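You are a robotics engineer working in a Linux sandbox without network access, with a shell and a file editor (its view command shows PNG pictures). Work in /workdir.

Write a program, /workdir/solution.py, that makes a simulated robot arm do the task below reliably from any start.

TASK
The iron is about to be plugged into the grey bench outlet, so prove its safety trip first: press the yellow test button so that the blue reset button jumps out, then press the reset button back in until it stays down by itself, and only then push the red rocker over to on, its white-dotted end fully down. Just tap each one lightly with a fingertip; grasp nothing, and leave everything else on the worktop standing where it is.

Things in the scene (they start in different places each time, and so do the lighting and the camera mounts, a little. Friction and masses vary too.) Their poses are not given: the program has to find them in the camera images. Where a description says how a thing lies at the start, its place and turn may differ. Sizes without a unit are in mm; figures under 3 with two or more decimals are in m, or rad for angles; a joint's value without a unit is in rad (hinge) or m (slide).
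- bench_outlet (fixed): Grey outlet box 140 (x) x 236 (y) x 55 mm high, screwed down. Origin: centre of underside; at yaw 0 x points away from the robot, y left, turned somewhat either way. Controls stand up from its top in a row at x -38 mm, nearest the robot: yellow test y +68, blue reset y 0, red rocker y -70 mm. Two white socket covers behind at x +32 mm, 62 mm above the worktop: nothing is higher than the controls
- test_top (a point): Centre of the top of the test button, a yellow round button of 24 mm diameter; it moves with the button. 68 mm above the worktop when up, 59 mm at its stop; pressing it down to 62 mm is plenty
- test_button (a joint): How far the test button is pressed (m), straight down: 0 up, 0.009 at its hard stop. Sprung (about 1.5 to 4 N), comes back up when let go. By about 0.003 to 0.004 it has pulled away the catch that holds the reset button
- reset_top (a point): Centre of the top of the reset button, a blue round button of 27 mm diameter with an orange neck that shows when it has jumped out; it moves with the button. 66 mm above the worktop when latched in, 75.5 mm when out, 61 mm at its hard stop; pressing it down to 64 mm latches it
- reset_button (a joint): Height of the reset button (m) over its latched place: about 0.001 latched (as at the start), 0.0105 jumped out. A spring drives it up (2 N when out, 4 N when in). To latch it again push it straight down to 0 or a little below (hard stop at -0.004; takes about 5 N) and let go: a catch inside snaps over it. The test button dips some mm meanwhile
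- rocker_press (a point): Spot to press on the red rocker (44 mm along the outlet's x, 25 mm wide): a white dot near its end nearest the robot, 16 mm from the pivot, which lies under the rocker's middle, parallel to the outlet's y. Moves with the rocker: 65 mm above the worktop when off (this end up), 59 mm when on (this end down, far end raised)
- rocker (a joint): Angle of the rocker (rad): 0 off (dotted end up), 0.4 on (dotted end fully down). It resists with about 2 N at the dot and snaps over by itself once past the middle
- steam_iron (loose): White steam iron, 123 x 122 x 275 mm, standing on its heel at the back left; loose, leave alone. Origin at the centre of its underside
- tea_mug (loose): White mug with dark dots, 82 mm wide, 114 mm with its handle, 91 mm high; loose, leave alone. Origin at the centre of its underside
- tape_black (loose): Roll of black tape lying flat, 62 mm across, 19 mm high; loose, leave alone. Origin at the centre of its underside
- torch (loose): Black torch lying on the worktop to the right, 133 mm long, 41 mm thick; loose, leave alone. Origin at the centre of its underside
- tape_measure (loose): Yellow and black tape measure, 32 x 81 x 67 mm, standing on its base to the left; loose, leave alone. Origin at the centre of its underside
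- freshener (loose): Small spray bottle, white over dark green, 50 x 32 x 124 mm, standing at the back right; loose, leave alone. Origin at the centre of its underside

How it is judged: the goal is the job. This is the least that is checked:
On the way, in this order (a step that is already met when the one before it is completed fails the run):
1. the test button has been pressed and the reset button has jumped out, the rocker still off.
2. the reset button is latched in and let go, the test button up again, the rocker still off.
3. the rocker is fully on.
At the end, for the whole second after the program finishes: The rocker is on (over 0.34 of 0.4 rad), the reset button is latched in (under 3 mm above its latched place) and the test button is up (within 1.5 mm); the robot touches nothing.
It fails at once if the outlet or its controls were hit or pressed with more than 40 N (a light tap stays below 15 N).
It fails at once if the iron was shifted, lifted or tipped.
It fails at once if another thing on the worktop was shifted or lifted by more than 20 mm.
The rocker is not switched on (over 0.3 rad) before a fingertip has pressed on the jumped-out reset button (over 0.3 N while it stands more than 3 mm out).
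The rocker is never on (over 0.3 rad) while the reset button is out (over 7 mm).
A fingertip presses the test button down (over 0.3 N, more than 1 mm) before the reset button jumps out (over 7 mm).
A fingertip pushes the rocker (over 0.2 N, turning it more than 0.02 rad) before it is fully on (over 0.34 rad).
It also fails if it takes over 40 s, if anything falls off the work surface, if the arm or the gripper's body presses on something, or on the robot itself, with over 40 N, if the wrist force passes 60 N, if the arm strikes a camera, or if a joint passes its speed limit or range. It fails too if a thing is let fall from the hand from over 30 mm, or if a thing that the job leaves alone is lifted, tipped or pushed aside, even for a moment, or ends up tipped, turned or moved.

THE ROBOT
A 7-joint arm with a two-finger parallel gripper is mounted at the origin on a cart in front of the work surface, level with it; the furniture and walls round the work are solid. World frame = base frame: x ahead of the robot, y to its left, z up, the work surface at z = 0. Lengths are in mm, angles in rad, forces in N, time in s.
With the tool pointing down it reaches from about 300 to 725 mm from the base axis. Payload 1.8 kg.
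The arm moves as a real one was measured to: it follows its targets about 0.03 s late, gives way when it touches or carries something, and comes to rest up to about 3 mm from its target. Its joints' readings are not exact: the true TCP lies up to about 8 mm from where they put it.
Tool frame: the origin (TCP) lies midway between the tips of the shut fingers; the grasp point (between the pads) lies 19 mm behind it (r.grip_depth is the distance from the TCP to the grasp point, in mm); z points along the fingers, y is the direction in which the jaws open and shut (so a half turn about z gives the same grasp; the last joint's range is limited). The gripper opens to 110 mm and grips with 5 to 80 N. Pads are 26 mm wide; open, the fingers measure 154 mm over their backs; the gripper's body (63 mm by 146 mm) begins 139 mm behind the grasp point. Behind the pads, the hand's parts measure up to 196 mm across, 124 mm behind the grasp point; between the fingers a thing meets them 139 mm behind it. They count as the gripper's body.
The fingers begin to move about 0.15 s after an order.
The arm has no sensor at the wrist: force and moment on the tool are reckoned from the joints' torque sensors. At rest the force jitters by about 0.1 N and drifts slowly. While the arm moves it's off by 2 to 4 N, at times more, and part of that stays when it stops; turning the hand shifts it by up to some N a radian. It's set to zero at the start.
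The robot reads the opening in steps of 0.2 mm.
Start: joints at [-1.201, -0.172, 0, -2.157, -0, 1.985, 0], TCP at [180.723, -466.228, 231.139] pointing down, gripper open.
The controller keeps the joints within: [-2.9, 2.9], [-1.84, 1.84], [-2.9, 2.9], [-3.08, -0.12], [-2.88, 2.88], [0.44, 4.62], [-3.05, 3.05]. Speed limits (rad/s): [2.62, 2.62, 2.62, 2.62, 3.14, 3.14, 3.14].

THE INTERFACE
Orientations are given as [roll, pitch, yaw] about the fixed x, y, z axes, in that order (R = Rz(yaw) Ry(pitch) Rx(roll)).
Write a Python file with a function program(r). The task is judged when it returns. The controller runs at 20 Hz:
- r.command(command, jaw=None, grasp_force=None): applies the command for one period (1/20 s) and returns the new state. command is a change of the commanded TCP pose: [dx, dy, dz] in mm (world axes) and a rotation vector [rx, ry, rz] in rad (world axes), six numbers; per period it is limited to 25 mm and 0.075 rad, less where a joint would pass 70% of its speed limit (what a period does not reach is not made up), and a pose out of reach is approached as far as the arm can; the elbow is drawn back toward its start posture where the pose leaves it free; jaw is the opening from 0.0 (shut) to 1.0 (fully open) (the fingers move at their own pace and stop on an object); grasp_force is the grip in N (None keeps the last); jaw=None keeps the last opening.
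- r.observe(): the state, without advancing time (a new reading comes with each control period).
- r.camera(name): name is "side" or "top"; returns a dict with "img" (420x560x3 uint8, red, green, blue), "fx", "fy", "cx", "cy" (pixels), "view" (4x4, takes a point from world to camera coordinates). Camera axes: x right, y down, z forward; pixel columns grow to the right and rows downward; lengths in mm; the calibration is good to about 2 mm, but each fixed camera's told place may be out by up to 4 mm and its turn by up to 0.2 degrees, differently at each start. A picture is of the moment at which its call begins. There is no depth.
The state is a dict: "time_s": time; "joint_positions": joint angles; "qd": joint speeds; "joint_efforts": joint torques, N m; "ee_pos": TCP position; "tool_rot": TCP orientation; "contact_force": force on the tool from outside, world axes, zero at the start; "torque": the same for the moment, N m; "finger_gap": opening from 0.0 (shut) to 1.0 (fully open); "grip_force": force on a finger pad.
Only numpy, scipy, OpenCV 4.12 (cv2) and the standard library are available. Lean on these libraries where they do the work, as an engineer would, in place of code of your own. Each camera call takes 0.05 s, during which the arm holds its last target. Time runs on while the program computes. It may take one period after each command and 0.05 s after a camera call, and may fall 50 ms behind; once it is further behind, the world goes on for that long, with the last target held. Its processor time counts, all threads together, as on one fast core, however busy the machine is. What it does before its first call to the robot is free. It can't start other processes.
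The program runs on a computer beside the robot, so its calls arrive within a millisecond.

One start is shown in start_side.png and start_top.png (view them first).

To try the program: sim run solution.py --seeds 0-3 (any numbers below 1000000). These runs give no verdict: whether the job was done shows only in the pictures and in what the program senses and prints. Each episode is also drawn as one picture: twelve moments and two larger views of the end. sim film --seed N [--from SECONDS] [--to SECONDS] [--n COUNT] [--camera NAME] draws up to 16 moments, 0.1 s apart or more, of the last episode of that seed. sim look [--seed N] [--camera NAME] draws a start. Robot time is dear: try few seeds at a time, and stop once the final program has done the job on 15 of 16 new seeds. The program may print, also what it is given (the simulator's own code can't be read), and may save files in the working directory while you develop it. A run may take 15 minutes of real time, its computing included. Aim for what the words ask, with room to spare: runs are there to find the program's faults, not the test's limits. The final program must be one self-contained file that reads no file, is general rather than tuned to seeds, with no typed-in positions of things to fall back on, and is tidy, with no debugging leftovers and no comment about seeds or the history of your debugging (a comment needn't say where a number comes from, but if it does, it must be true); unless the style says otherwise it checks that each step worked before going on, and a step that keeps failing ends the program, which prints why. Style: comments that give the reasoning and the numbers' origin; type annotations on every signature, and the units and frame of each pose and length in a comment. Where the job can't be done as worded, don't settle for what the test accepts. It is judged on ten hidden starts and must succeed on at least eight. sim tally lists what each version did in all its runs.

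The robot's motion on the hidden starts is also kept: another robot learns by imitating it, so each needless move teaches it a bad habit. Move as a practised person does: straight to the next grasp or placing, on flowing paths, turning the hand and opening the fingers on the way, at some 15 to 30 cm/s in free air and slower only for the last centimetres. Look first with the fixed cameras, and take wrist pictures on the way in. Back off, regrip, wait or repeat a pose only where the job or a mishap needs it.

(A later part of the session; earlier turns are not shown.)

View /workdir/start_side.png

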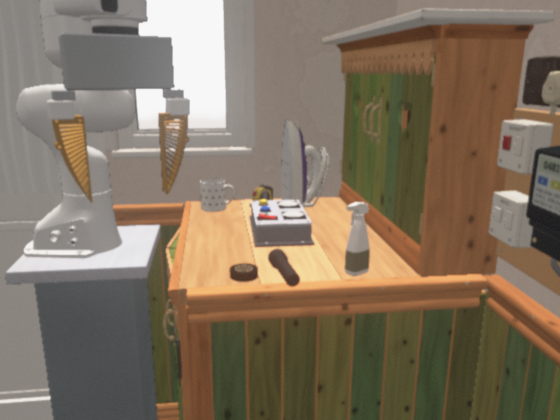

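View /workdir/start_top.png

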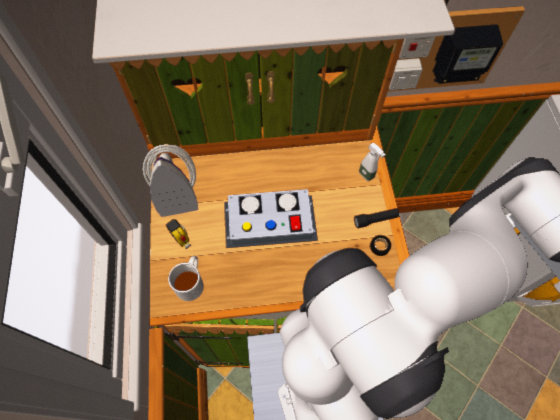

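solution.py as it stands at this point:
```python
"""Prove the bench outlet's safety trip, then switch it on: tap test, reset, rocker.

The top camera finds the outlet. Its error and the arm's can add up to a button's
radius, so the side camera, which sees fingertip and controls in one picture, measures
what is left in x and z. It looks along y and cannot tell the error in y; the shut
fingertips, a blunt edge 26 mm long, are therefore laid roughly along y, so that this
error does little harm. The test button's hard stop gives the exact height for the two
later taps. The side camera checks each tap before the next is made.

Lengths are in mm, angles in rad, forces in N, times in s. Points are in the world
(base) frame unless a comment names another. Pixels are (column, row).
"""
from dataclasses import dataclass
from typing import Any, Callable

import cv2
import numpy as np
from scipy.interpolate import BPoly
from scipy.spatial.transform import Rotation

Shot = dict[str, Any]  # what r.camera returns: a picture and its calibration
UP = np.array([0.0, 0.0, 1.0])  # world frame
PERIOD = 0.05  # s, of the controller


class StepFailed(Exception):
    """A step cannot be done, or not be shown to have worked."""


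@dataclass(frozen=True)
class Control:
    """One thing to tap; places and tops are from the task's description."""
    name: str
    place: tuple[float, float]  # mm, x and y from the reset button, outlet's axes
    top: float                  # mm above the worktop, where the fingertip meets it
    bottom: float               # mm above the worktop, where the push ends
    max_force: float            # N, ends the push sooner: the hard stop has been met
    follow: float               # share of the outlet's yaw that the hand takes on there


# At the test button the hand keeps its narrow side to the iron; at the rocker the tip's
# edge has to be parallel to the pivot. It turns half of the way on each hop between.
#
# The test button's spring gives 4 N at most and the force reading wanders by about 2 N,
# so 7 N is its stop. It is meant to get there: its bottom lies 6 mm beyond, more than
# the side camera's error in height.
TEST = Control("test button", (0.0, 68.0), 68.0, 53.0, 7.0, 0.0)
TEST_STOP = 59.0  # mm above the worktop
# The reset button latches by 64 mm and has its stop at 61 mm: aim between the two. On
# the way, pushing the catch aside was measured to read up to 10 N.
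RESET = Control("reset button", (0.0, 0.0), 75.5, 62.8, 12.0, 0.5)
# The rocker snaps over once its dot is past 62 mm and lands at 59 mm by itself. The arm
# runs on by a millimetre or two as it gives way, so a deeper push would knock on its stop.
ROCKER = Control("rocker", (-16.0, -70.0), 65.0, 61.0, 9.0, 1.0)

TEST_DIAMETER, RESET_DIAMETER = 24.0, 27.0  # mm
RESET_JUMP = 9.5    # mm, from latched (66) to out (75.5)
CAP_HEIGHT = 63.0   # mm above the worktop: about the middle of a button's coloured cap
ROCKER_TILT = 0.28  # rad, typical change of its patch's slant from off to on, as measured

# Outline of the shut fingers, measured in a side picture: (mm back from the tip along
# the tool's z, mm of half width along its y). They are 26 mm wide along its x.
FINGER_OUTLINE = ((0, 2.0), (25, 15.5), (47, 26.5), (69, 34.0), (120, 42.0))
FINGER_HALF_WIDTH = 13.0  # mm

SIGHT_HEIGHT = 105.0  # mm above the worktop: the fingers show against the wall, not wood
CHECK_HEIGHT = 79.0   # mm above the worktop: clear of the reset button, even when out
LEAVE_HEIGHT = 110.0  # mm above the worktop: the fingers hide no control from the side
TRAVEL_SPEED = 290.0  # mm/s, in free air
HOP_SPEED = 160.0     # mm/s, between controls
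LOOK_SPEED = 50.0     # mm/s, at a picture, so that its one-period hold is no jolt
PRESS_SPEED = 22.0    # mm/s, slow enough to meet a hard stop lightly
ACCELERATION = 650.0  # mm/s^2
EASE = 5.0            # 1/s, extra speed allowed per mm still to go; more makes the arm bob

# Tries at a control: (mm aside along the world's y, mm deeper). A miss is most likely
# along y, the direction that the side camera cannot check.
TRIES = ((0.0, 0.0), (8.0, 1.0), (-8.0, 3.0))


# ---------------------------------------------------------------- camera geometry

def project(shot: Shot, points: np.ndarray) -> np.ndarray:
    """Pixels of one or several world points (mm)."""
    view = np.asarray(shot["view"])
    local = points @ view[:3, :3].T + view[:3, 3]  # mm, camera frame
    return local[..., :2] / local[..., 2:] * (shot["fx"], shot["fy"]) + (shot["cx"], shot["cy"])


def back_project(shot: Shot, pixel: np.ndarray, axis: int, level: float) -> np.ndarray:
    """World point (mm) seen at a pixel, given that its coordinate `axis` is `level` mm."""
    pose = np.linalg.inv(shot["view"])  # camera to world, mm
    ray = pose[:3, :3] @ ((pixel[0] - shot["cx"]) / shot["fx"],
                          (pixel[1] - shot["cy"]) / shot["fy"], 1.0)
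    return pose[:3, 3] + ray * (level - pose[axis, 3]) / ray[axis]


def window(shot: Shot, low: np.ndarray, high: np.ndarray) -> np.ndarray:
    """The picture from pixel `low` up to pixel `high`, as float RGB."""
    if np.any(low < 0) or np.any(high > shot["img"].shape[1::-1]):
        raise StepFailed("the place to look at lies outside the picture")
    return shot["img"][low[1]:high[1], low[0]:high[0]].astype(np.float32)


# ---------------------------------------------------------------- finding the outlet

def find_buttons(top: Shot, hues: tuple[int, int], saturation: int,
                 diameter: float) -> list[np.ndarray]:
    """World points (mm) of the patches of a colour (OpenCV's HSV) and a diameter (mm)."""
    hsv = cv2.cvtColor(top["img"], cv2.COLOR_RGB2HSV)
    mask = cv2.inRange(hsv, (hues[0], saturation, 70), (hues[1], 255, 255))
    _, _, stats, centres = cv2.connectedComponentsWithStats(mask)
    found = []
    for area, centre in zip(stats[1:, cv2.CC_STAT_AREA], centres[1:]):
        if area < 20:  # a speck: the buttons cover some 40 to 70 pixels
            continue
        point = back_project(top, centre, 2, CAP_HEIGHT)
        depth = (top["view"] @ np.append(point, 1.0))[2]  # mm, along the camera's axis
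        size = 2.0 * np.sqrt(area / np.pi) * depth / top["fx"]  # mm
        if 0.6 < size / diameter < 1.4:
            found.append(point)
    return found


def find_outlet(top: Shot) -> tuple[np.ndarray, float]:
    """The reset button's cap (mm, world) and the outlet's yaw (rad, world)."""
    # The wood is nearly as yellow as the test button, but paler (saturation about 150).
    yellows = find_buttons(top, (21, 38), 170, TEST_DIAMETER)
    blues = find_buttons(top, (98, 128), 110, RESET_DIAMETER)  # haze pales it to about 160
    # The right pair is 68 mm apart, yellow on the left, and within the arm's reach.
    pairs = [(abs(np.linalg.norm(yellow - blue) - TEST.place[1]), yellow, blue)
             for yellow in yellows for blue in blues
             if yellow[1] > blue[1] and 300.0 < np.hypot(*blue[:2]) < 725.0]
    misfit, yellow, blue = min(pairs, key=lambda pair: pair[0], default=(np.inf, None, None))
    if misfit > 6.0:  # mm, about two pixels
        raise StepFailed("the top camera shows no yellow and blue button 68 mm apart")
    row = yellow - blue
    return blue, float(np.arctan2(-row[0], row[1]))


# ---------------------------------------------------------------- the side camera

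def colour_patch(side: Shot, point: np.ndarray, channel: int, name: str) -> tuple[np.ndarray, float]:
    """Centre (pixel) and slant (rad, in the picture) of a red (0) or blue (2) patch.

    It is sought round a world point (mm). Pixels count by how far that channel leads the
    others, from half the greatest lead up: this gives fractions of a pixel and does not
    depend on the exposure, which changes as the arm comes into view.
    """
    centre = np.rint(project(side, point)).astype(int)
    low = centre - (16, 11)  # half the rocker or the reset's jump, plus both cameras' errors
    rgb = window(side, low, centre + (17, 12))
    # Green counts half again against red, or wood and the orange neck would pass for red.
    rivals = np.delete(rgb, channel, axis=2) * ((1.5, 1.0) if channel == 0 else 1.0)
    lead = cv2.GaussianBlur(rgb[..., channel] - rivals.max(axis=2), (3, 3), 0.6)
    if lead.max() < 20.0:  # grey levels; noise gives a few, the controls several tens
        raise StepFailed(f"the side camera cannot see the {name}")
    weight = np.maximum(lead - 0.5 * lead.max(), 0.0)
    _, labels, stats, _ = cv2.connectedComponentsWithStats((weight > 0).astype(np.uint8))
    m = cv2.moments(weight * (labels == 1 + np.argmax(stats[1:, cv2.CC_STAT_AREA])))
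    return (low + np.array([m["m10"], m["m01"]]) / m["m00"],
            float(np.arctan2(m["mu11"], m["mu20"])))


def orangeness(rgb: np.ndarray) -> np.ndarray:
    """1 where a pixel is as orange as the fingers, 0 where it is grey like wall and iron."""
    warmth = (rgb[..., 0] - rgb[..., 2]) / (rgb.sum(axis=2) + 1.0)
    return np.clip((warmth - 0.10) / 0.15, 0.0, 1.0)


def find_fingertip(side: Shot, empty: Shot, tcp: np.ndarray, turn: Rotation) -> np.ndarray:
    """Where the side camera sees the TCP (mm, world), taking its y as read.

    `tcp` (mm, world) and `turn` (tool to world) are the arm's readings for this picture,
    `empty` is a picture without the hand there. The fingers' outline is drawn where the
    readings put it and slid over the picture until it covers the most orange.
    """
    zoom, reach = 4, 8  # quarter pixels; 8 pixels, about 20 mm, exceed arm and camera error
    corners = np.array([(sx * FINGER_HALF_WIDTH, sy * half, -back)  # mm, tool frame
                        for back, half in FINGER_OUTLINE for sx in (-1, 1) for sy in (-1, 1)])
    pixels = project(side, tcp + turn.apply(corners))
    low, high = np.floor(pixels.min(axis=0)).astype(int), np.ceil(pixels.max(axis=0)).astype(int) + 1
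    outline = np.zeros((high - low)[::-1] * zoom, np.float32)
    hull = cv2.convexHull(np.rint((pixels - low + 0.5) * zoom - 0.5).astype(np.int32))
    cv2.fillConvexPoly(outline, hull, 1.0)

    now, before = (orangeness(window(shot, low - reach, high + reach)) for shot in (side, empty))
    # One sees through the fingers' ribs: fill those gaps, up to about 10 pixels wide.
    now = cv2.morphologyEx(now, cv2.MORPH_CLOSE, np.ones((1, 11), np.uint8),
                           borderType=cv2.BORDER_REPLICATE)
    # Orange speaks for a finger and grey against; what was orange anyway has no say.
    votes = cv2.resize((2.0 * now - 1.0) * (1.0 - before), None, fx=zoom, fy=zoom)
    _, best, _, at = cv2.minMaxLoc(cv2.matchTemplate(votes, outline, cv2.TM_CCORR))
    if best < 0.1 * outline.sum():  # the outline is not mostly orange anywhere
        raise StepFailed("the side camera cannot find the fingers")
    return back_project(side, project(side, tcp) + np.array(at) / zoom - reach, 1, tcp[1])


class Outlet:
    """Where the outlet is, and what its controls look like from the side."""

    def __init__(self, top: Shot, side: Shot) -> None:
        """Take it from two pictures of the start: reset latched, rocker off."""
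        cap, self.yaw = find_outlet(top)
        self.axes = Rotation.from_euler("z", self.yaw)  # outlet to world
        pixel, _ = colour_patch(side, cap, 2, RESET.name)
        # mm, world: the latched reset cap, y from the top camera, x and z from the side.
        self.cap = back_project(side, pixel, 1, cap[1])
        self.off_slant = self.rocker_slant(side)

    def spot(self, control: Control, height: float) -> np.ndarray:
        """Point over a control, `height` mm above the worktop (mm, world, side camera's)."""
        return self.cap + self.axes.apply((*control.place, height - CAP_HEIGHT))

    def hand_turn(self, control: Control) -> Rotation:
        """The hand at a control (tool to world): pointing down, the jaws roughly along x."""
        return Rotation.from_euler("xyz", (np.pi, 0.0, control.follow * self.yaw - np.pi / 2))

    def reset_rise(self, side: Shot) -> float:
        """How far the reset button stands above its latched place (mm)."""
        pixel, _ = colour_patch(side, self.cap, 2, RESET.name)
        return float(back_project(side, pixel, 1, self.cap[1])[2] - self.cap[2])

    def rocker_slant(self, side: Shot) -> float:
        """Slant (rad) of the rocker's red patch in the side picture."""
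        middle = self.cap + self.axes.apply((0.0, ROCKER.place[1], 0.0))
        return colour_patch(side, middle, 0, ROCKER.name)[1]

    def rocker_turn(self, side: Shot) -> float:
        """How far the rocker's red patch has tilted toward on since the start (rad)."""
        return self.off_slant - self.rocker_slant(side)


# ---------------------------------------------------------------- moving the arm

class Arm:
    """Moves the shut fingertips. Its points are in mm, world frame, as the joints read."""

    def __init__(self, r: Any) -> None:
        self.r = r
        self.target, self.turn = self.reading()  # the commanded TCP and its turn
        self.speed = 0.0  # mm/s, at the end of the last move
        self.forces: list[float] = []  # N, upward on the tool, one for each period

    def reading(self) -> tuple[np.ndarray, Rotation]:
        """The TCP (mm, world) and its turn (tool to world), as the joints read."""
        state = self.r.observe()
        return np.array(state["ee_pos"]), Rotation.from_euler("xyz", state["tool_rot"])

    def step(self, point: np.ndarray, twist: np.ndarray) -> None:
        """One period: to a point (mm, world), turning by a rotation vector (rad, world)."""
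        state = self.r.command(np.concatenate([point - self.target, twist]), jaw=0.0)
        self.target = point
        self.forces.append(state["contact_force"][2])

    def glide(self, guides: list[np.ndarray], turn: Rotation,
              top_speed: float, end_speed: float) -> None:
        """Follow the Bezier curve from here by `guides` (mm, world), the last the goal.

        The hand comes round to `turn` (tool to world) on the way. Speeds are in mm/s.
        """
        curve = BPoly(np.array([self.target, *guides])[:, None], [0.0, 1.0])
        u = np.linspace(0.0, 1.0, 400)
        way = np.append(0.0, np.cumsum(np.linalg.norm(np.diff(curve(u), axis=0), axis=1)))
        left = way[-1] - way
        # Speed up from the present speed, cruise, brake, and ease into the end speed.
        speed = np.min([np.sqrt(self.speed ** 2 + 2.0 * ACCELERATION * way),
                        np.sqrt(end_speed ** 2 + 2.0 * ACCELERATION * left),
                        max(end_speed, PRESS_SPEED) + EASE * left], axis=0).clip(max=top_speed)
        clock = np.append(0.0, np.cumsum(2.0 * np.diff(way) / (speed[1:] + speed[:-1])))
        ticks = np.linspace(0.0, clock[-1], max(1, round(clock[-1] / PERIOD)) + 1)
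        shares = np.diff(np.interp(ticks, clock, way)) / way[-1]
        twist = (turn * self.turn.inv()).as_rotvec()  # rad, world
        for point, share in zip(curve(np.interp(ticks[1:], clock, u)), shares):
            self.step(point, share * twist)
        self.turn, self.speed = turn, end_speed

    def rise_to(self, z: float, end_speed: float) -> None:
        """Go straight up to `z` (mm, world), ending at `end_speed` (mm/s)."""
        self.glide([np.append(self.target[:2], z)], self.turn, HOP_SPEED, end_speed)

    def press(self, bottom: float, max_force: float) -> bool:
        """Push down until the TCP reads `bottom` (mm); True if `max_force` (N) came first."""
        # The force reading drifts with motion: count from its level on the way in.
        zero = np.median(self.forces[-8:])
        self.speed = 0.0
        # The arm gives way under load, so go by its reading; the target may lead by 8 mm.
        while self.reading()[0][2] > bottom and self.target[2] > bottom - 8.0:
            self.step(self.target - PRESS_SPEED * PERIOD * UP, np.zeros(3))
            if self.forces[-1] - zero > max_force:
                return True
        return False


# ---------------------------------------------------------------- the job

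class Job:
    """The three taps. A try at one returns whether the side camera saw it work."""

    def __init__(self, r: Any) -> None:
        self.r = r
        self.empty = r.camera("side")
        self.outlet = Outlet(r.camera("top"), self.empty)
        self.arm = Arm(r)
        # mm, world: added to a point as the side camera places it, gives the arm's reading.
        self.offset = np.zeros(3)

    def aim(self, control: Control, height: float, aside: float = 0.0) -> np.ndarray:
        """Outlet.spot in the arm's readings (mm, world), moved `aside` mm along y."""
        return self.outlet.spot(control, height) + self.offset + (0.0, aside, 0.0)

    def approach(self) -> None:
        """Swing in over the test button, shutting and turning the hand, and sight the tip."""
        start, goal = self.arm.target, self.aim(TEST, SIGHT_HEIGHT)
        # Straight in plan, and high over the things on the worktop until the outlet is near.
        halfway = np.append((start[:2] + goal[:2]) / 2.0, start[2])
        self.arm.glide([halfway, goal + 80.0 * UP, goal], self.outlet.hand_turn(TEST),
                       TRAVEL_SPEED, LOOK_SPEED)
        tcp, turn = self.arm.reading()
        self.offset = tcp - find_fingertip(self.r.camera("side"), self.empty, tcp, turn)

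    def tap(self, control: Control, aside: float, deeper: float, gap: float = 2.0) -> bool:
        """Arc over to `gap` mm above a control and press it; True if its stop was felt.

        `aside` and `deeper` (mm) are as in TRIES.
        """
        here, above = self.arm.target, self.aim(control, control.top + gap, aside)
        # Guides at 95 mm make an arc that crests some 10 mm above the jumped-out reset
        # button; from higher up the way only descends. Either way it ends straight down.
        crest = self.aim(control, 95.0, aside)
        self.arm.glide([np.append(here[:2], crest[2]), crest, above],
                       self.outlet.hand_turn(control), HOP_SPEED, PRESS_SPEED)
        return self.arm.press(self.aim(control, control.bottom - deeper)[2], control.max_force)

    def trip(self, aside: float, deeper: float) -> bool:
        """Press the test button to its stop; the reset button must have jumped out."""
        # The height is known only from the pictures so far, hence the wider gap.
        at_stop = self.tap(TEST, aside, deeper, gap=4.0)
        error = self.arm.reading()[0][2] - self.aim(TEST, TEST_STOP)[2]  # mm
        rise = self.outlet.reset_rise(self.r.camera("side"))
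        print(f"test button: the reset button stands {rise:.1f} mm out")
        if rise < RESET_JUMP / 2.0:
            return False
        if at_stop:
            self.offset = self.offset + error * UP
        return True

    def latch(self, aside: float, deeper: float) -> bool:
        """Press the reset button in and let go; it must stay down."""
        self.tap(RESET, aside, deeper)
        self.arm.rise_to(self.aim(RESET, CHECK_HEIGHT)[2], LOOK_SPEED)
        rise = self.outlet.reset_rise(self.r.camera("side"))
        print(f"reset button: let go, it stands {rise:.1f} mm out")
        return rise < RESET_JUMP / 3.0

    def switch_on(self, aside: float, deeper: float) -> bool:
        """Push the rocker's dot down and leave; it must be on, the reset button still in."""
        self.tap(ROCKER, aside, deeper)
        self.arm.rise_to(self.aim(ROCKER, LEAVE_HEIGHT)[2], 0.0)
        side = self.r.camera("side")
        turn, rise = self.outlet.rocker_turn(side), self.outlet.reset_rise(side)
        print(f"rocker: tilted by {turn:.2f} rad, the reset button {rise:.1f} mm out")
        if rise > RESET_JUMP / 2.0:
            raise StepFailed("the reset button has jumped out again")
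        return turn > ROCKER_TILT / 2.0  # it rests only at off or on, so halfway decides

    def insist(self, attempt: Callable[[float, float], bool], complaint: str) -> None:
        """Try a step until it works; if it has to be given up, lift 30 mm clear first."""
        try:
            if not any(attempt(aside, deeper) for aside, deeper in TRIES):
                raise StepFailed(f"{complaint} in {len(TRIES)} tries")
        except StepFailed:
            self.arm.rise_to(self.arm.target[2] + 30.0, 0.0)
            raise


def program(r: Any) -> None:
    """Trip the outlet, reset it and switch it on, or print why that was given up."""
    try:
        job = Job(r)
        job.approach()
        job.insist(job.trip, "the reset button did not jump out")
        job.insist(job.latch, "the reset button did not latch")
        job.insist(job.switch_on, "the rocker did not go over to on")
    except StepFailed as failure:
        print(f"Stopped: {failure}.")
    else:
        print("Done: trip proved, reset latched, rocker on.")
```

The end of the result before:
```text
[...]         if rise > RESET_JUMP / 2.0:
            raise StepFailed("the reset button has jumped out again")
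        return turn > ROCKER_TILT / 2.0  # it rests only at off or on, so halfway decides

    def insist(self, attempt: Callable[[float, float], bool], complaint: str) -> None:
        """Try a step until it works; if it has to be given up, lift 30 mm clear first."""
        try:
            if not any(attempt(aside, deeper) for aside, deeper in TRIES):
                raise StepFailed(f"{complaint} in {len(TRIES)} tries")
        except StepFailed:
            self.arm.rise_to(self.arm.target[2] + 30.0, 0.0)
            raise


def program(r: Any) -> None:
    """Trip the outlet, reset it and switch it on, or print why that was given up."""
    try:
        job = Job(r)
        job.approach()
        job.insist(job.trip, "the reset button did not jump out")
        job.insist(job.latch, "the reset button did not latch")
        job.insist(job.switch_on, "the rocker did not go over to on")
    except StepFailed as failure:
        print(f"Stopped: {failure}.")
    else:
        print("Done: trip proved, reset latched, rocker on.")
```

```bash
cd /workdir; sed -i 's/depend on the exposure, which changes as the arm comes into view\./depend on the brightness, which changes from one picture to the next./; s/the fingers hide no control from the side/reset and rocker show below the fingers/; s/the fingers show against the wall, not wood/the fingers show against wall and iron/' solution.py; sim run solution.py --seeds 1000-1007; sim run solution.py --seeds 1008-1015
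```

```text
seed 1000: ran (9.6 s)
  peaks (forces smoothed over 0.04 s; joint_speed as a share of its limit): {'wrist_N': 8.24, 'joint_speed': 0.3}
  printed:
    test button: the reset button stands 9.9 mm out
    reset button: let go, it stands 0.3 mm out
    rocker: tilted by 0.33 rad, the reset button 0.3 mm out
    Done: trip proved, reset latched, rocker on.
seed 1001: ran (11.1 s)
  peaks (forces smoothed over 0.04 s; joint_speed as a share of its limit): {'wrist_N': 7.73, 'joint_speed': 0.28}
  printed:
    test button: the reset button stands 10.4 mm out
    reset button: let go, it stands 0.1 mm out
    rocker: tilted by -0.00 rad, the reset button 0.1 mm out
    rocker: tilted by 0.32 rad, the reset button 0.1 mm out
    Done: trip proved, reset latched, rocker on.
seed 1002: ran (9.5 s)
  peaks (forces smoothed over 0.04 s; joint_speed as a share of its limit): {'wrist_N': 9.38, 'joint_speed': 0.29}
  printed:
    test button: the reset button stands 10.2 mm out
    reset button: let go, it stands -0.0 mm out
    rocker: tilted by 0.30 rad, the reset button -0.0 mm out
    Done: trip proved, reset latched, rocker on.
seed 1003: ran (9.5 s)
  peaks (forces smoothed over 0.04 s; joint_speed as a share of its limit): {'wrist_N': 7.92, 'joint_speed': 0.31}
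  printed:
    test button: the reset button stands 10.2 mm out
    reset button: let go, it stands 0.1 mm out
    rocker: tilted by 0.35 rad, the reset button 0.1 mm out
    Done: trip proved, reset latched, rocker on.
seed 1004: ran (17.25 s)
  peaks (forces smoothed over 0.04 s; joint_speed as a share of its limit): {'wrist_N': 7.83, 'joint_speed': 0.26}
  printed:
    test button: the reset button stands 10.2 mm out
    reset button: let go, it stands 9.9 mm out
    reset button: let go, it stands 10.0 mm out
    reset button: let go, it stands 0.0 mm out
    rocker: tilted by -0.00 rad, the reset button 0.0 mm out
    rocker: tilted by -0.00 rad, the reset button 0.0 mm out
    rocker: tilted by -0.00 rad, the reset button -0.0 mm out
    Stopped: the rocker did not go over to on in 3 tries.
seed 1005: ran (9.55 s)
  peaks (forces smoothed over 0.04 s; joint_speed as a share of its limit): {'wrist_N': 8.04, 'joint_speed': 0.27}
  printed:
    test button: the reset button stands 10.4 mm out
    reset button: let go, it stands 0.0 mm out
    rocker: tilted by 0.30 rad, the reset button 0.0 mm out
    Done: trip proved, reset latched, rocker on.
seed 1006: ran (9.35 s)
  peaks (forces smoothed over 0.04 s; joint_speed as a share of its limit): {'wrist_N': 8.67, 'joint_speed': 0.28}
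  printed:
    test button: the reset button stands 10.1 mm out
    reset button: let go, it stands 0.1 mm out
    rocker: tilted by 0.28 rad, the reset button 0.2 mm out
    Done: trip proved, reset latched, rocker on.
seed 1007: ran (9.4 s)
  peaks (forces smoothed over 0.04 s; joint_speed as a share of its limit): {'wrist_N': 12.7, 'joint_speed': 0.29}
  printed:
    test button: the reset button stands 9.8 mm out
    reset button: let go, it stands -0.0 mm out
    rocker: tilted by 0.26 rad, the reset button -0.0 mm out
    Done: trip proved, reset latched, rocker on.
seed 1000 drawn, picture: /workdir/pics/film_30_1000.png
seed 1001 drawn, picture: /workdir/pics/film_30_1001.png
seed 1002 drawn, picture: /workdir/pics/film_30_1002.png
seed 1003 drawn, picture: /workdir/pics/film_30_1003.png
seed 1004 drawn, picture: /workdir/pics/film_30_1004.png
seed 1005 drawn, picture: /workdir/pics/film_30_1005.png
seed 1006 drawn, picture: /workdir/pics/film_30_1006.png
seed 1007 drawn, picture: /workdir/pics/film_30_1007.png
8 run
seed 1008: ran (9.5 s)
  peaks (forces smoothed over 0.04 s; joint_speed as a share of its limit): {'wrist_N': 9.12, 'joint_speed': 0.29}
  printed:
    test button: the reset button stands 10.0 mm out
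    reset button: let go, it stands -0.0 mm out
    rocker: tilted by 0.29 rad, the reset button -0.0 mm out
    Done: trip proved, reset latched, rocker on.
seed 1009: ran (9.75 s)
  peaks (forces smoothed over 0.04 s; joint_speed as a share of its limit): {'wrist_N': 7.91, 'joint_speed': 0.31}
  printed:
    test button: the reset button stands 10.0 mm out
    reset button: let go, it stands 0.0 mm out
    rocker: tilted by 0.26 rad, the reset button 0.0 mm out
    Done: trip proved, reset latched, rocker on.
seed 1010: ran (10.7 s)
  peaks (forces smoothed over 0.04 s; joint_speed as a share of its limit): {'wrist_N': 10.28, 'joint_speed': 0.32}
  printed:
    test button: the reset button stands 0.1 mm out
    test button: the reset button stands 9.5 mm out
    reset button: let go, it stands -0.1 mm out
    rocker: tilted by 0.25 rad, the reset button 0.1 mm out
    Done: trip proved, reset latched, rocker on.
seed 1011: ran (9.55 s)
  peaks (forces smoothed over 0.04 s; joint_speed as a share of its limit): {'wrist_N': 8.56, 'joint_speed': 0.3}
  printed:
    test button: the reset button stands 9.7 mm out
    reset button: let go, it stands 0.1 mm out
    rocker: tilted by 0.31 rad, the reset button 0.1 mm out
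    Done: trip proved, reset latched, rocker on.
seed 1012: ran (9.55 s)
  peaks (forces smoothed over 0.04 s; joint_speed as a share of its limit): {'wrist_N': 8.19, 'joint_speed': 0.3}
  printed:
    test button: the reset button stands 10.1 mm out
    reset button: let go, it stands 0.1 mm out
    rocker: tilted by 0.30 rad, the reset button 0.1 mm out
    Done: trip proved, reset latched, rocker on.
seed 1013: ran (9.45 s)
  peaks (forces smoothed over 0.04 s; joint_speed as a share of its limit): {'wrist_N': 7.83, 'joint_speed': 0.28}
  printed:
    test button: the reset button stands 9.8 mm out
    reset button: let go, it stands -0.1 mm out
    rocker: tilted by 0.29 rad, the reset button -0.0 mm out
    Done: trip proved, reset latched, rocker on.
seed 1014: ran (9.6 s)
  peaks (forces smoothed over 0.04 s; joint_speed as a share of its limit): {'wrist_N': 8.4, 'joint_speed': 0.28}
  printed:
    test button: the reset button stands 10.2 mm out
    reset button: let go, it stands 0.0 mm out
    rocker: tilted by 0.30 rad, the reset button -0.0 mm out
    Done: trip proved, reset latched, rocker on.
seed 1015: ran (9.55 s)
  peaks (forces smoothed over 0.04 s; joint_speed as a share of its limit): {'wrist_N': 9.75, 'joint_speed': 0.3}
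  printed:
    test button: the reset button stands 9.8 mm out
    reset button: let go, it stands 0.0 mm out
    rocker: tilted by 0.29 rad, the reset button 0.0 mm out
    Done: trip proved, reset latched, rocker on.
seed 1008 drawn, picture: /workdir/pics/film_38_1008.png
seed 1009 drawn, picture: /workdir/pics/film_38_1009.png
seed 1010 drawn, picture: /workdir/pics/film_38_1010.png
seed 1011 drawn, picture: /workdir/pics/film_38_1011.png
seed 1012 drawn, picture: /workdir/pics/film_38_1012.png
seed 1013 drawn, picture: /workdir/pics/film_38_1013.png
seed 1014 drawn, picture: /workdir/pics/film_38_1014.png
seed 1015 drawn, picture: /workdir/pics/film_38_1015.png
8 run
```

```bash
cd /workdir; cat solution.py dev/wrap.txt > dev/logged.py; for s in 1001 1004 1010; do sim run dev/logged.py --seeds $s | head -22; done
```

```text
seed 1001: ran (11.1 s)
  peaks (forces smoothed over 0.04 s; joint_speed as a share of its limit): {'wrist_N': 7.75, 'joint_speed': 0.28}
  printed:
      cap [502.  -86.4  66.6] yaw 0.37 offset [-3.3  0.  -5.5]
      press t=3.10 bottom 51.0 zero 0.6 stop True xyerr [-0.1 -0.9]
       z  20.1  19.6  18.5  17.0  15.4  14.0  13.1  12.8  12.8  12.3  11.4  10.0   8.1   6.3   5.0   4.1
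       F   0.8   0.2  -0.0  -0.6  -0.6  -1.0   3.4   3.2   3.7   3.6   2.9   2.0   2.6   2.5   3.9   7.2
    test button: the reset button stands 10.4 mm out
      offset [-3.3  0.  -7.5]
      press t=4.85 bottom 58.9 zero 0.1 stop False xyerr [ 0.1 -0.2]
       z  15.4  14.3  13.3  12.5  11.9  11.4  10.6   9.5   8.8   8.2   7.6   6.9   5.9   4.6   2.8   0.9  -0.6
       F   0.3  -0.9   0.4   2.4   3.0   3.8   3.6   4.7   6.7   6.4   6.5   7.2   8.2   4.3   6.1   5.8   6.6
    reset button: let go, it stands 0.1 mm out
      offset [-3.3  0.  -7.5]
      press t=6.85 bottom 57.1 zero 0.3 stop False xyerr [-2.  -1.8]
       z   6.5   5.7   4.7   3.6   2.7   2.0   1.2   0.5  -0.1
       F  -0.1  -0.6  -0.2   1.4   2.2   2.6   5.0   4.9   6.8
    rocker: tilted by -0.00 rad, the reset button 0.1 mm out
      press t=8.65 bottom 56.1 zero 0.4 stop False xyerr [-0.9 -1. ]
       z   8.3   7.4   6.2   5.5   5.2   4.7   3.6   1.8  -0.4
       F  -0.1   0.7   3.9   4.5   5.1   5.4   3.8   2.7   2.2
    rocker: tilted by 0.32 rad, the reset button 0.1 mm out
seed 1004: ran (17.25 s)
  peaks (forces smoothed over 0.04 s; joint_speed as a share of its limit): {'wrist_N': 7.81, 'joint_speed': 0.26}
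  printed:
      cap [ 445.2 -157.8   61.2] yaw -0.03 offset [3.1 0.  5.5]
      press t=2.80 bottom 56.8 zero 0.8 stop False xyerr [-0.  -0.5]
       z  19.5  19.3  18.5  17.3  15.7  14.2  12.8  11.7  10.8   9.9   9.0   7.9   7.2   6.8   6.4   5.6   4.4   2.6   0.9  -0.5
       F   1.2   0.3  -0.5   0.3   0.4   1.0   1.2   1.0   0.3   0.6   1.4   1.8   3.9   4.9   4.8   3.7   2.5   2.5   1.7   1.9
    test button: the reset button stands 10.2 mm out
      offset [3.1 0.  5.5]
      press t=4.80 bottom 66.6 zero 0.9 stop False xyerr [ 0.1 -0.4]
       z  15.2  14.2  13.3  12.3  11.2  10.1   8.9   7.7   6.6   5.5   4.8   4.3   3.7   2.9   1.8   1.1   0.5  -0.1
       F  -1.2  -1.4  -0.9   0.0   0.8   1.1   0.7   0.6   0.5   1.4   3.3   2.6   3.2   3.0   6.3   6.1   5.8   6.9
    reset button: let go, it stands 9.9 mm out
      press t=6.55 bottom 65.6 zero -0.4 stop False xyerr [-0.1 -0.5]
       z  14.1  13.5  13.5  13.4  12.8  11.8  10.3   8.8   7.3   6.3   5.7   5.4   4.9   4.0   2.9   2.0   1.5   0.9   0.1  -0.9
       F   0.5   0.5   1.5   0.6   0.6   1.0   0.7   0.8   2.0   4.0   3.8   4.5   4.9   5.7   7.4   6.8   7.5   7.7   7.9   5.1
    reset button: let go, it stands 10.0 mm out
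      press t=8.45 bottom 63.6 zero -0.8 stop False xyerr [ 0.1 -0.3]
       z  16.1  16.0  16.0  15.6  14.8  13.6  12.1  10.6   9.3   8.3   7.7   7.4   6.9   6.0   4.8   3.9   3.3   2.7   2.0   1.1  -0.1
       F  -0.4   0.9   1.0   1.8   0.9   2.0   1.6   1.0   0.9   3.0   2.9   4.3   4.2   5.6   6.4   8.2   8.6   9.3  10.6  10.6   5.9
    reset button: let go, it stands 0.0 mm out
      offset [3.1 0.  5.5]
seed 1010: ran (10.7 s)
  peaks (forces smoothed over 0.04 s; joint_speed as a share of its limit): {'wrist_N': 10.27, 'joint_speed': 0.32}
  printed:
      cap [450.4  99.4  64. ] yaw 0.65 offset [ 1.2 -0.  -5.1]
      press t=3.50 bottom 48.8 zero 1.7 stop True xyerr [-0.2 -0.9]
       z  20.5  19.9  18.6  17.0  15.5  14.6  14.1
       F   1.1   1.7   1.2   1.9   5.2   5.9   7.0
    test button: the reset button stands 0.1 mm out
      press t=4.50 bottom 47.8 zero 1.0 stop True xyerr [-0.  -0.4]
       z  17.2  17.7  18.0  17.9  17.4  16.4  15.3  14.0  12.7  11.6  10.7   9.8   8.9   7.9   7.2
       F   0.4   0.6   0.3   1.6   2.1   4.1   4.5   3.0   3.9   4.0   4.7   5.8   5.4   4.8  11.5
    test button: the reset button stands 9.5 mm out
      offset [ 1.2 -0.  -4.9]
      press t=6.25 bottom 58.8 zero 1.6 stop False xyerr [-0.1 -0.6]
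       z  15.2  14.3  13.3  12.7  12.2  11.6  10.6   9.6   8.8   8.3   7.7   6.8   5.8   4.2   2.3   0.7  -0.6
       F   0.1   0.0   2.4   3.2   3.8   3.8   3.9   6.5   6.7   7.8   7.3   7.4   5.3   5.2   5.1   5.6   6.3
    reset button: let go, it stands -0.1 mm out
      offset [ 1.2 -0.  -4.9]
      press t=8.25 bottom 57.0 zero 2.4 stop False xyerr [-0.6 -0.8]
       z   6.7   5.9   5.3   5.0   4.8   4.2   3.0   1.1  -1.2
       F   0.6   0.4   2.9   3.4   4.6   4.1   4.0   2.4   0.4
    rocker: tilted by 0.25 rad, the reset button 0.1 mm out
```

```bash
cd /workdir; ls dev/r_*; cat > dev/v6.py <<'E'
import sys,pickle,glob;sys.path.insert(0,'.')
from solution import *
rows=[]
def crop(c,p,w,h,k,marks,up=0):
    o=project(c,p).astype(int)-[w//2,h//2+up];im=cv2.resize(c['img'][o[1]:o[1]+h,o[0]:o[0]+w],None,fx=k,fy=k,interpolation=cv2.INTER_CUBIC)
    for m,col in marks: cv2.circle(im,tuple(np.rint((project(c,m)-o+.5)*k-.5).astype(int).tolist()),2,col,-1)
    return im
for f in sys.argv[1:]:
    log,sh,cap=pickle.load(open(f,'rb'));o=Outlet(sh[1][2],sh[0][2]);st=sh[2][1];R=Rotation.from_euler('xyz',st['tool_rot'])
    tip=find_fingertip(sh[2][2],sh[0][2],st['ee_pos'],R);G=(0,255,0);W=(0,255,255)
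    out=[(tip+R.apply((0,sy*h,-b)),G) for b,h in FINGER_OUTLINE for sy in(-1,1)]
    a=crop(sh[2][2],tip,70,70,6,out+[(st['ee_pos'],W)],20);b=crop(sh[0][2],tip,70,70,6,out,20)
    mk=[o.spot(TEST,68),o.spot(RESET,66),o.spot(ROCKER,65)]
    c=crop(sh[0][2],o.cap,60,42,10,[(m,G) for m in mk])
    d=find_outlet(sh[1][2])[0]-o.cap
    e=crop(sh[1][2],o.cap+d,70,60,7,[(m+d,G) for m in mk])
    rows.append(np.hstack([a,b,c,e]))
cv2.imwrite('dev/S.png',np.vstack(rows)[...,::-1])
E
python3 dev/v6.py dev/r_445_* dev/r_50[12]_-86* dev/r_518_* dev/r_493_*
```

View /workdir/dev/S.png

```text
dev/r_445_-157.pkl
dev/r_450_99.pkl
dev/r_481_147.pkl
dev/r_484_59.pkl
dev/r_493_11.pkl
dev/r_501_-86.pkl
dev/r_514_45.pkl
dev/r_518_-15.pkl
```

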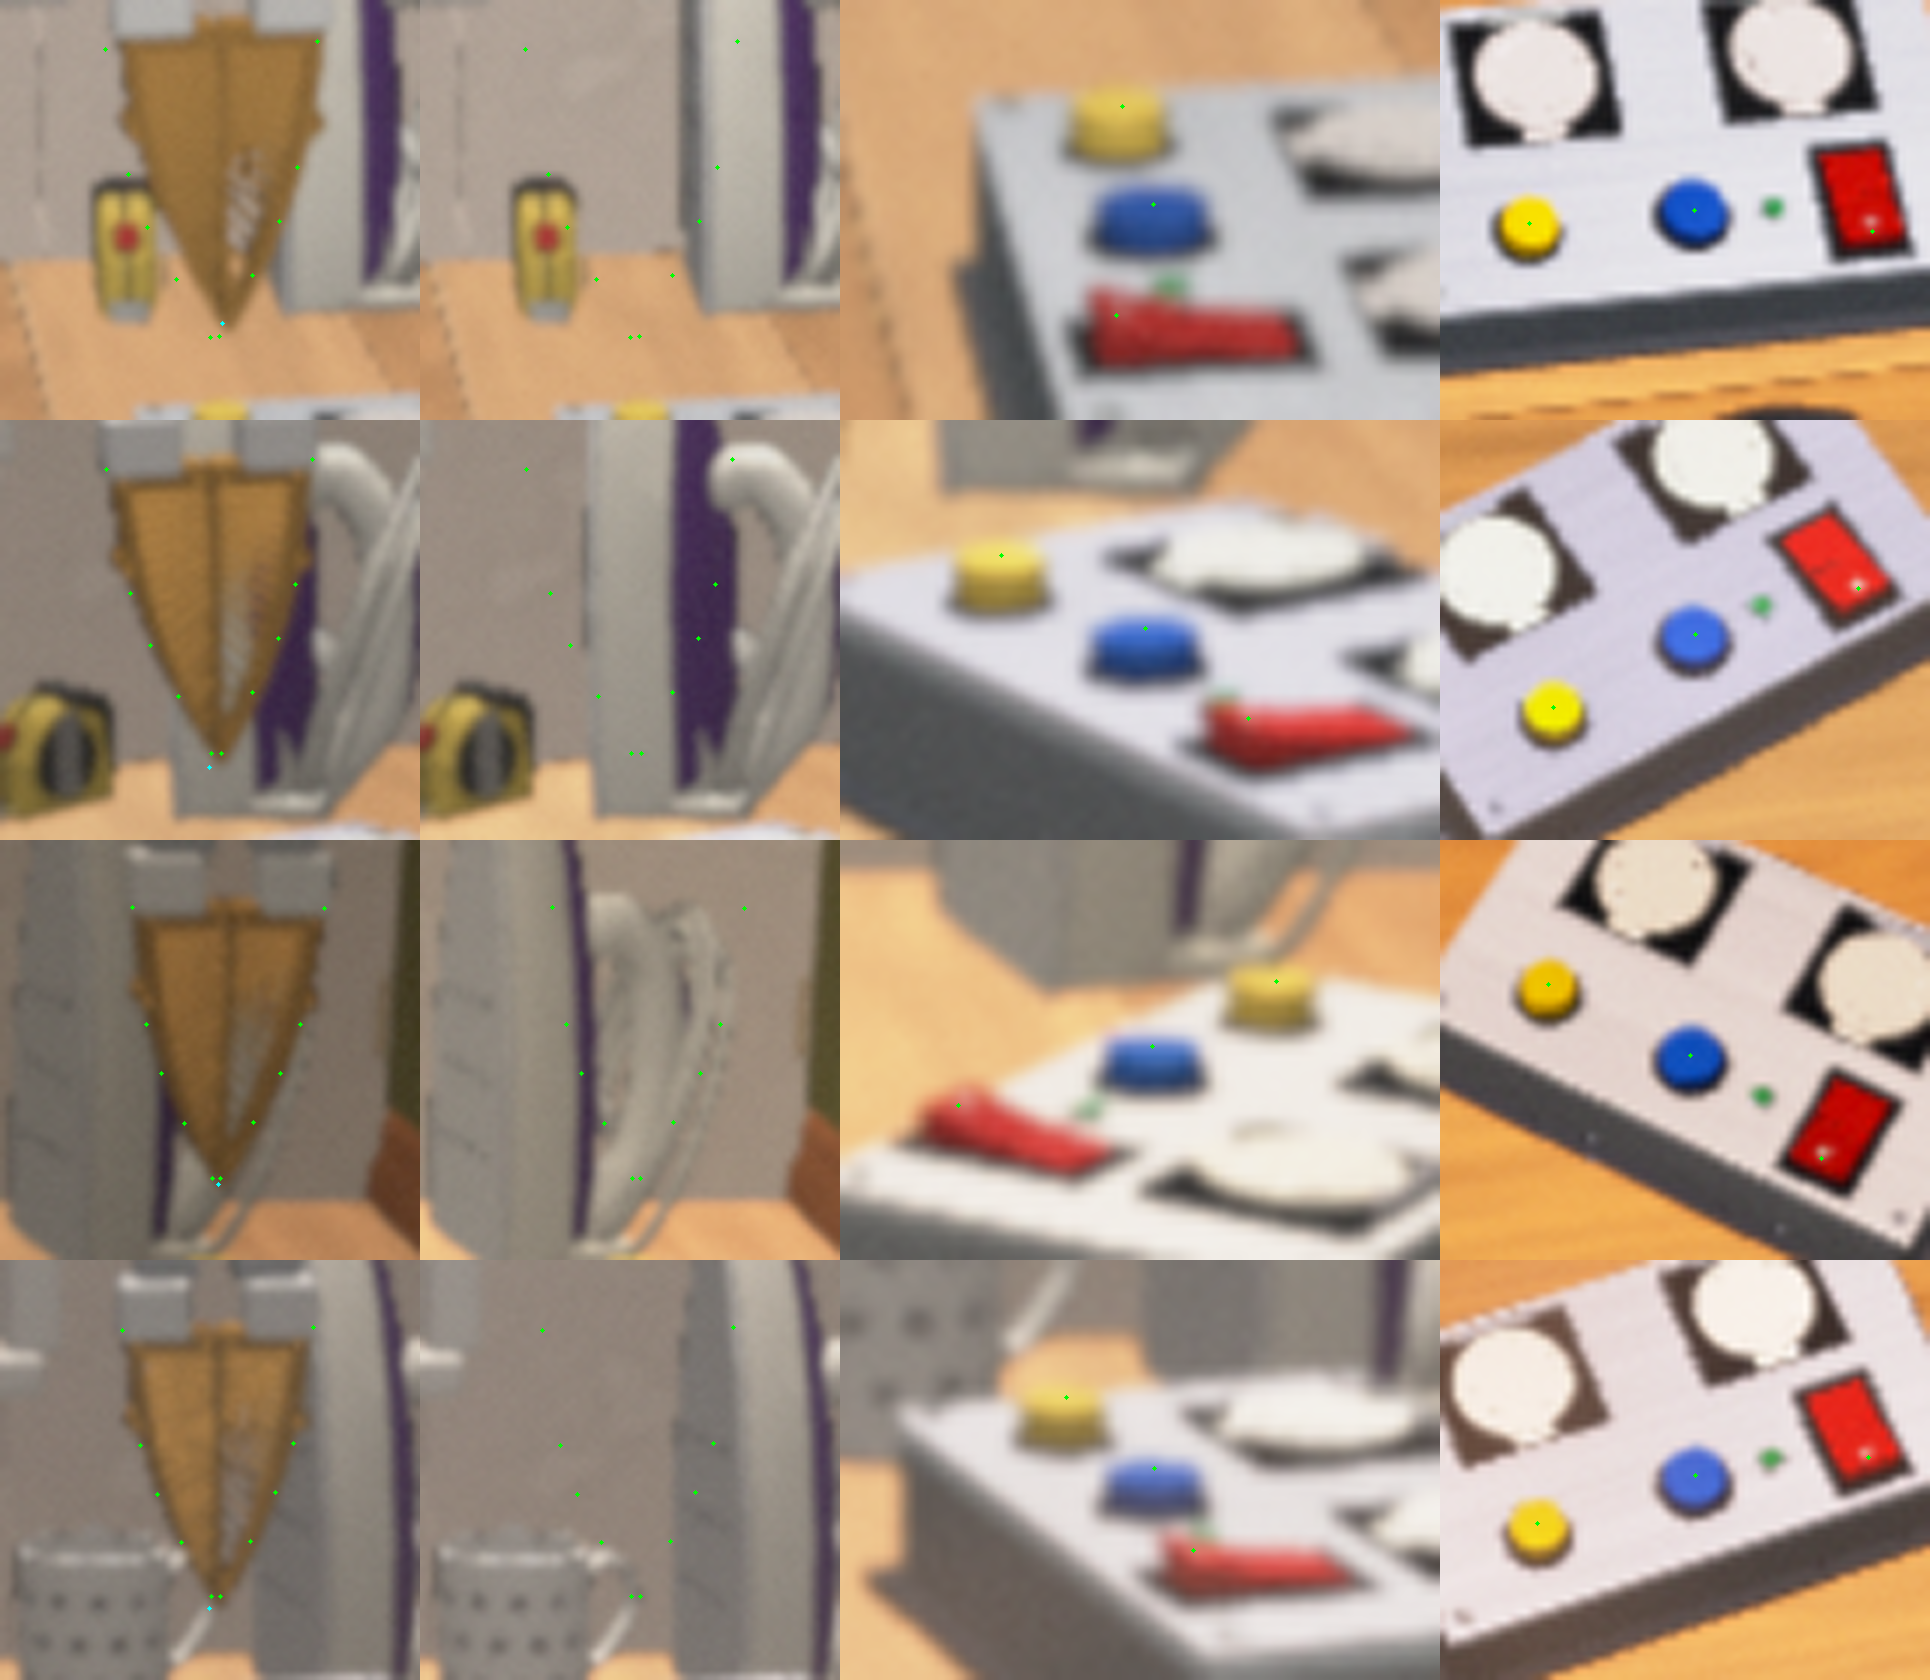

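```bash
cd /workdir; cat > dev/fit.py <<'E'
import sys,pickle,glob;sys.path.insert(0,'.')
from solution import *
import solution as S
from scipy.optimize import minimize
np.set_printoptions(precision=1,suppress=True,linewidth=170)
def ff(side,empty,tcp,turn,OUT,TOP):
    zoom,reach,band=6,8,2
    c=[(sx*13,sy*h,-b) for b,h in OUT for sx in(-1,1) for sy in(-1,1)]+[(13,sy*TOP[1],-TOP[0]) for sy in(-1,1)]
    pixels=project(side,tcp+turn.apply(c))
    low,high=np.floor(pixels.min(0)).astype(int)-3,np.ceil(pixels.max(0)).astype(int)+4
    m=np.zeros((high-low)[::-1]*zoom,np.uint8)
    cv2.fillConvexPoly(m,cv2.convexHull(np.rint(((pixels-low+.5)*zoom-.5)*16).astype(np.int32)),255,cv2.LINE_AA,4);m=m.astype(np.float32)/255
    T=m-cv2.GaussianBlur(m,(0,0),1.2*zoom)
    a,b=(window(s,low-reach,high+reach) for s in(side,empty))
    v=((a-b)@np.float32([1,0,-1]))*(1-orangeness(b))
    v=cv2.resize(v,None,fx=zoom,fy=zoom,interpolation=cv2.INTER_CUBIC)
    _,best,_,at=cv2.minMaxLoc(cv2.matchTemplate(v,T,cv2.TM_CCORR))
    return back_project(side,project(side,tcp)+np.array(at)/zoom-reach,1,tcp[1]),best/T[T>0].sum()
D=[]
for f in sorted(glob.glob('dev/r_*.pkl')):
    D.append((f,)+pickle.load(open(f,'rb')))
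A=lambda sh,i:(sh[i][2],sh[0][2],sh[i][1]['ee_pos'],Rotation.from_euler('xyz',sh[i][1]['tool_rot']))
H=(0,25,47,69,90,110)
mk=lambda x:(list(zip(H,x[:6])),(x[6],x[5]+.7))
if __name__=='__main__':
  x=np.array([2,15.5,26.5,34,38,41,120.])
  f=lambda x:np.mean([ff(*A(d[2],2),*mk(x))[1] for d in D])
  best=f(x);print(best)
  for step in(2,1,1,.5):
    for i in range(7):
        for sg in(-1,1):
            while True:
                y=x.copy();y[i]+=sg*step
                if y[0]<1.5:break
                v=f(y)
                if v>best:best,x=v,y
                else:break
    print(x,best)
  for f,log,sh,cap in D:
    o=Outlet(sh[1][2],sh[0][2]);k=4 if '450_99' in f else 3;stop=sh[k][1]['ee_pos'][2] if '445' not in f else 55.6
    r=[ff(*A(sh,i),*mk(x)) for i in(2,k)];offs=[A(sh,i)[2]-p for i,(p,_) in zip((2,k),r)]
    old=A(sh,2)[2]-find_fingertip(*A(sh,2))
    print(f,'old',old,'new',offs,[round(float(s),1) for _,s in r],'e old %.1f new %.1f'%(stop-(o.spot(TEST,59)+old)[2],stop-(o.spot(TEST,59)+offs[0])[2]))
E
time python3 dev/fit.py
cat > dev/dot.py <<'E'
import sys,pickle,glob;sys.path.insert(0,'.')
from solution import *
np.set_printoptions(precision=1,suppress=True,linewidth=170)
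tops=[pickle.load(open(f,'rb'))[1][1][2] for f in sorted(glob.glob('dev/r_*.pkl'))]+[pickle.load(open(f,'rb'))['top'] for f in glob.glob('dev/g_*.pkl')]
E=[]
for c in tops:
    b,yaw=find_outlet(c);R=Rotation.from_euler('z',yaw);u=np.rint(project(c,b+R.apply((-14,-70,2)))).astype(int)
    w=c['img'][u[1]-2:u[1]+3,u[0]-2:u[0]+3,1:].astype(float).sum(2);w=np.maximum(w-.5*(w.max()+np.median(w)),0);m=cv2.moments(w)
    dot=back_project(c,u-2+np.array([m['m10'],m['m01']])/m['m00'],2,65)
    hsv=cv2.cvtColor(c['img'],cv2.COLOR_RGB2HSV)
    y=b+R.apply((0,68,0));y2=back_project(c,project(c,y),2,67);b2=back_project(c,project(c,b),2,65);row=y2-b2;R2=Rotation.from_euler('z',np.arctan2(-row[0],row[1]))
    E.append(np.r_[R.inv().apply(dot-b)[:2],R2.inv().apply(dot-b2)[:2]]);print(round(yaw,2),E[-1])
print(np.mean(E,0),np.std(E,0))
E
python3 dev/dot.py
```

```text
19.715921
[  4.   17.5  24.5  30.   34.   37.  114. ] 26.097126
[  2.   15.5  24.5  32.   35.   36.  114. ] 26.892513
[  2.   16.5  23.5  32.   36.   36.  114. ] 26.945148
[  2.   16.   23.5  31.5  35.5  36.  114. ] 27.007849
dev/r_445_-157.pkl old [3.1 0.  5.5] new [array([-1.3,  0. , -4.2]), array([-2.5, -0. , -3.3])] [23.1, 17.1] e old -7.2 new 2.5
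dev/r_450_99.pkl old [ 1.2 -0.  -5.1] new [array([ 0.2, -0. , -7.7]), array([-0.2, -0. , -6.9])] [32.9, 32.1] e old 0.2 new 2.8
dev/r_481_147.pkl old [-3.   0.  -2.1] new [array([-3.5,  0. , -3.9]), array([-3.5, -0. , -4.4])] [31.1, 31.2] e old 1.9 new 3.6
dev/r_484_59.pkl old [-5.3 -0.  -9.1] new [array([-5.8, -0. , -9.8]), array([-6.3, -0. , -9.5])] [28.7, 29.4] e old 1.2 new 1.9
dev/r_493_11.pkl old [-2.7  0.  -5.5] new [array([-3.1,  0. , -5.9]), array([-3.6,  0. , -5.1])] [22.6, 19.0] e old 1.4 new 1.8
dev/r_501_-86.pkl old [-3.3  0.  -5.5] new [array([-4.4,  0. , -7. ]), array([-6.1,  0. , -7.4])] [28.9, 22.0] e old -1.9 new -0.5
dev/r_514_45.pkl old [-2.1 -0.   0. ] new [array([-2.3, -0. , -0.9]), array([-2.3, -0. , -0.4])] [27.1, 25.5] e old 2.6 new 3.5
dev/r_518_-15.pkl old [ 0.8  0.  -2.7] new [array([ 0.6,  0. , -4.6]), array([ 1.6, -0. , -5.1])] [21.6, 17.2] e old -1.4 new 0.4
-0.03 [-11.2 -70.4 -11.3 -70.7]
0.65 [-14.7 -71.1 -14.7 -71.5]
-0.49 [-14.2 -69.9 -14.2 -69.3]
0.54 [-14.1 -70.3 -14.2 -70.8]
0.21 [-13.4 -69.4 -13.4 -69.6]
0.37 [-14.1 -70.6 -14.2 -71.1]
-0.65 [-13.6 -69.  -13.6 -68.2]
-0.67 [-12.8 -68.9 -12.8 -68.2]
0.01 [-11.5 -71.  -11.5 -70.9]
-0.1 [-13.7 -70.  -13.7 -69.8]
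-0.26 [-13.  -69.4 -13.  -69.2]
0.17 [-13.8 -71.3 -13.8 -71.6]
-0.06 [-14.2 -69.3 -14.2 -69.1]
-0.19 [-12.5 -70.2 -12.6 -69.9]
[-13.3 -70.1 -13.4 -70. ] [1.  0.8 1.  1.1]

real	0m12.966s
user	0m12.826s
sys	0m0.769s
```

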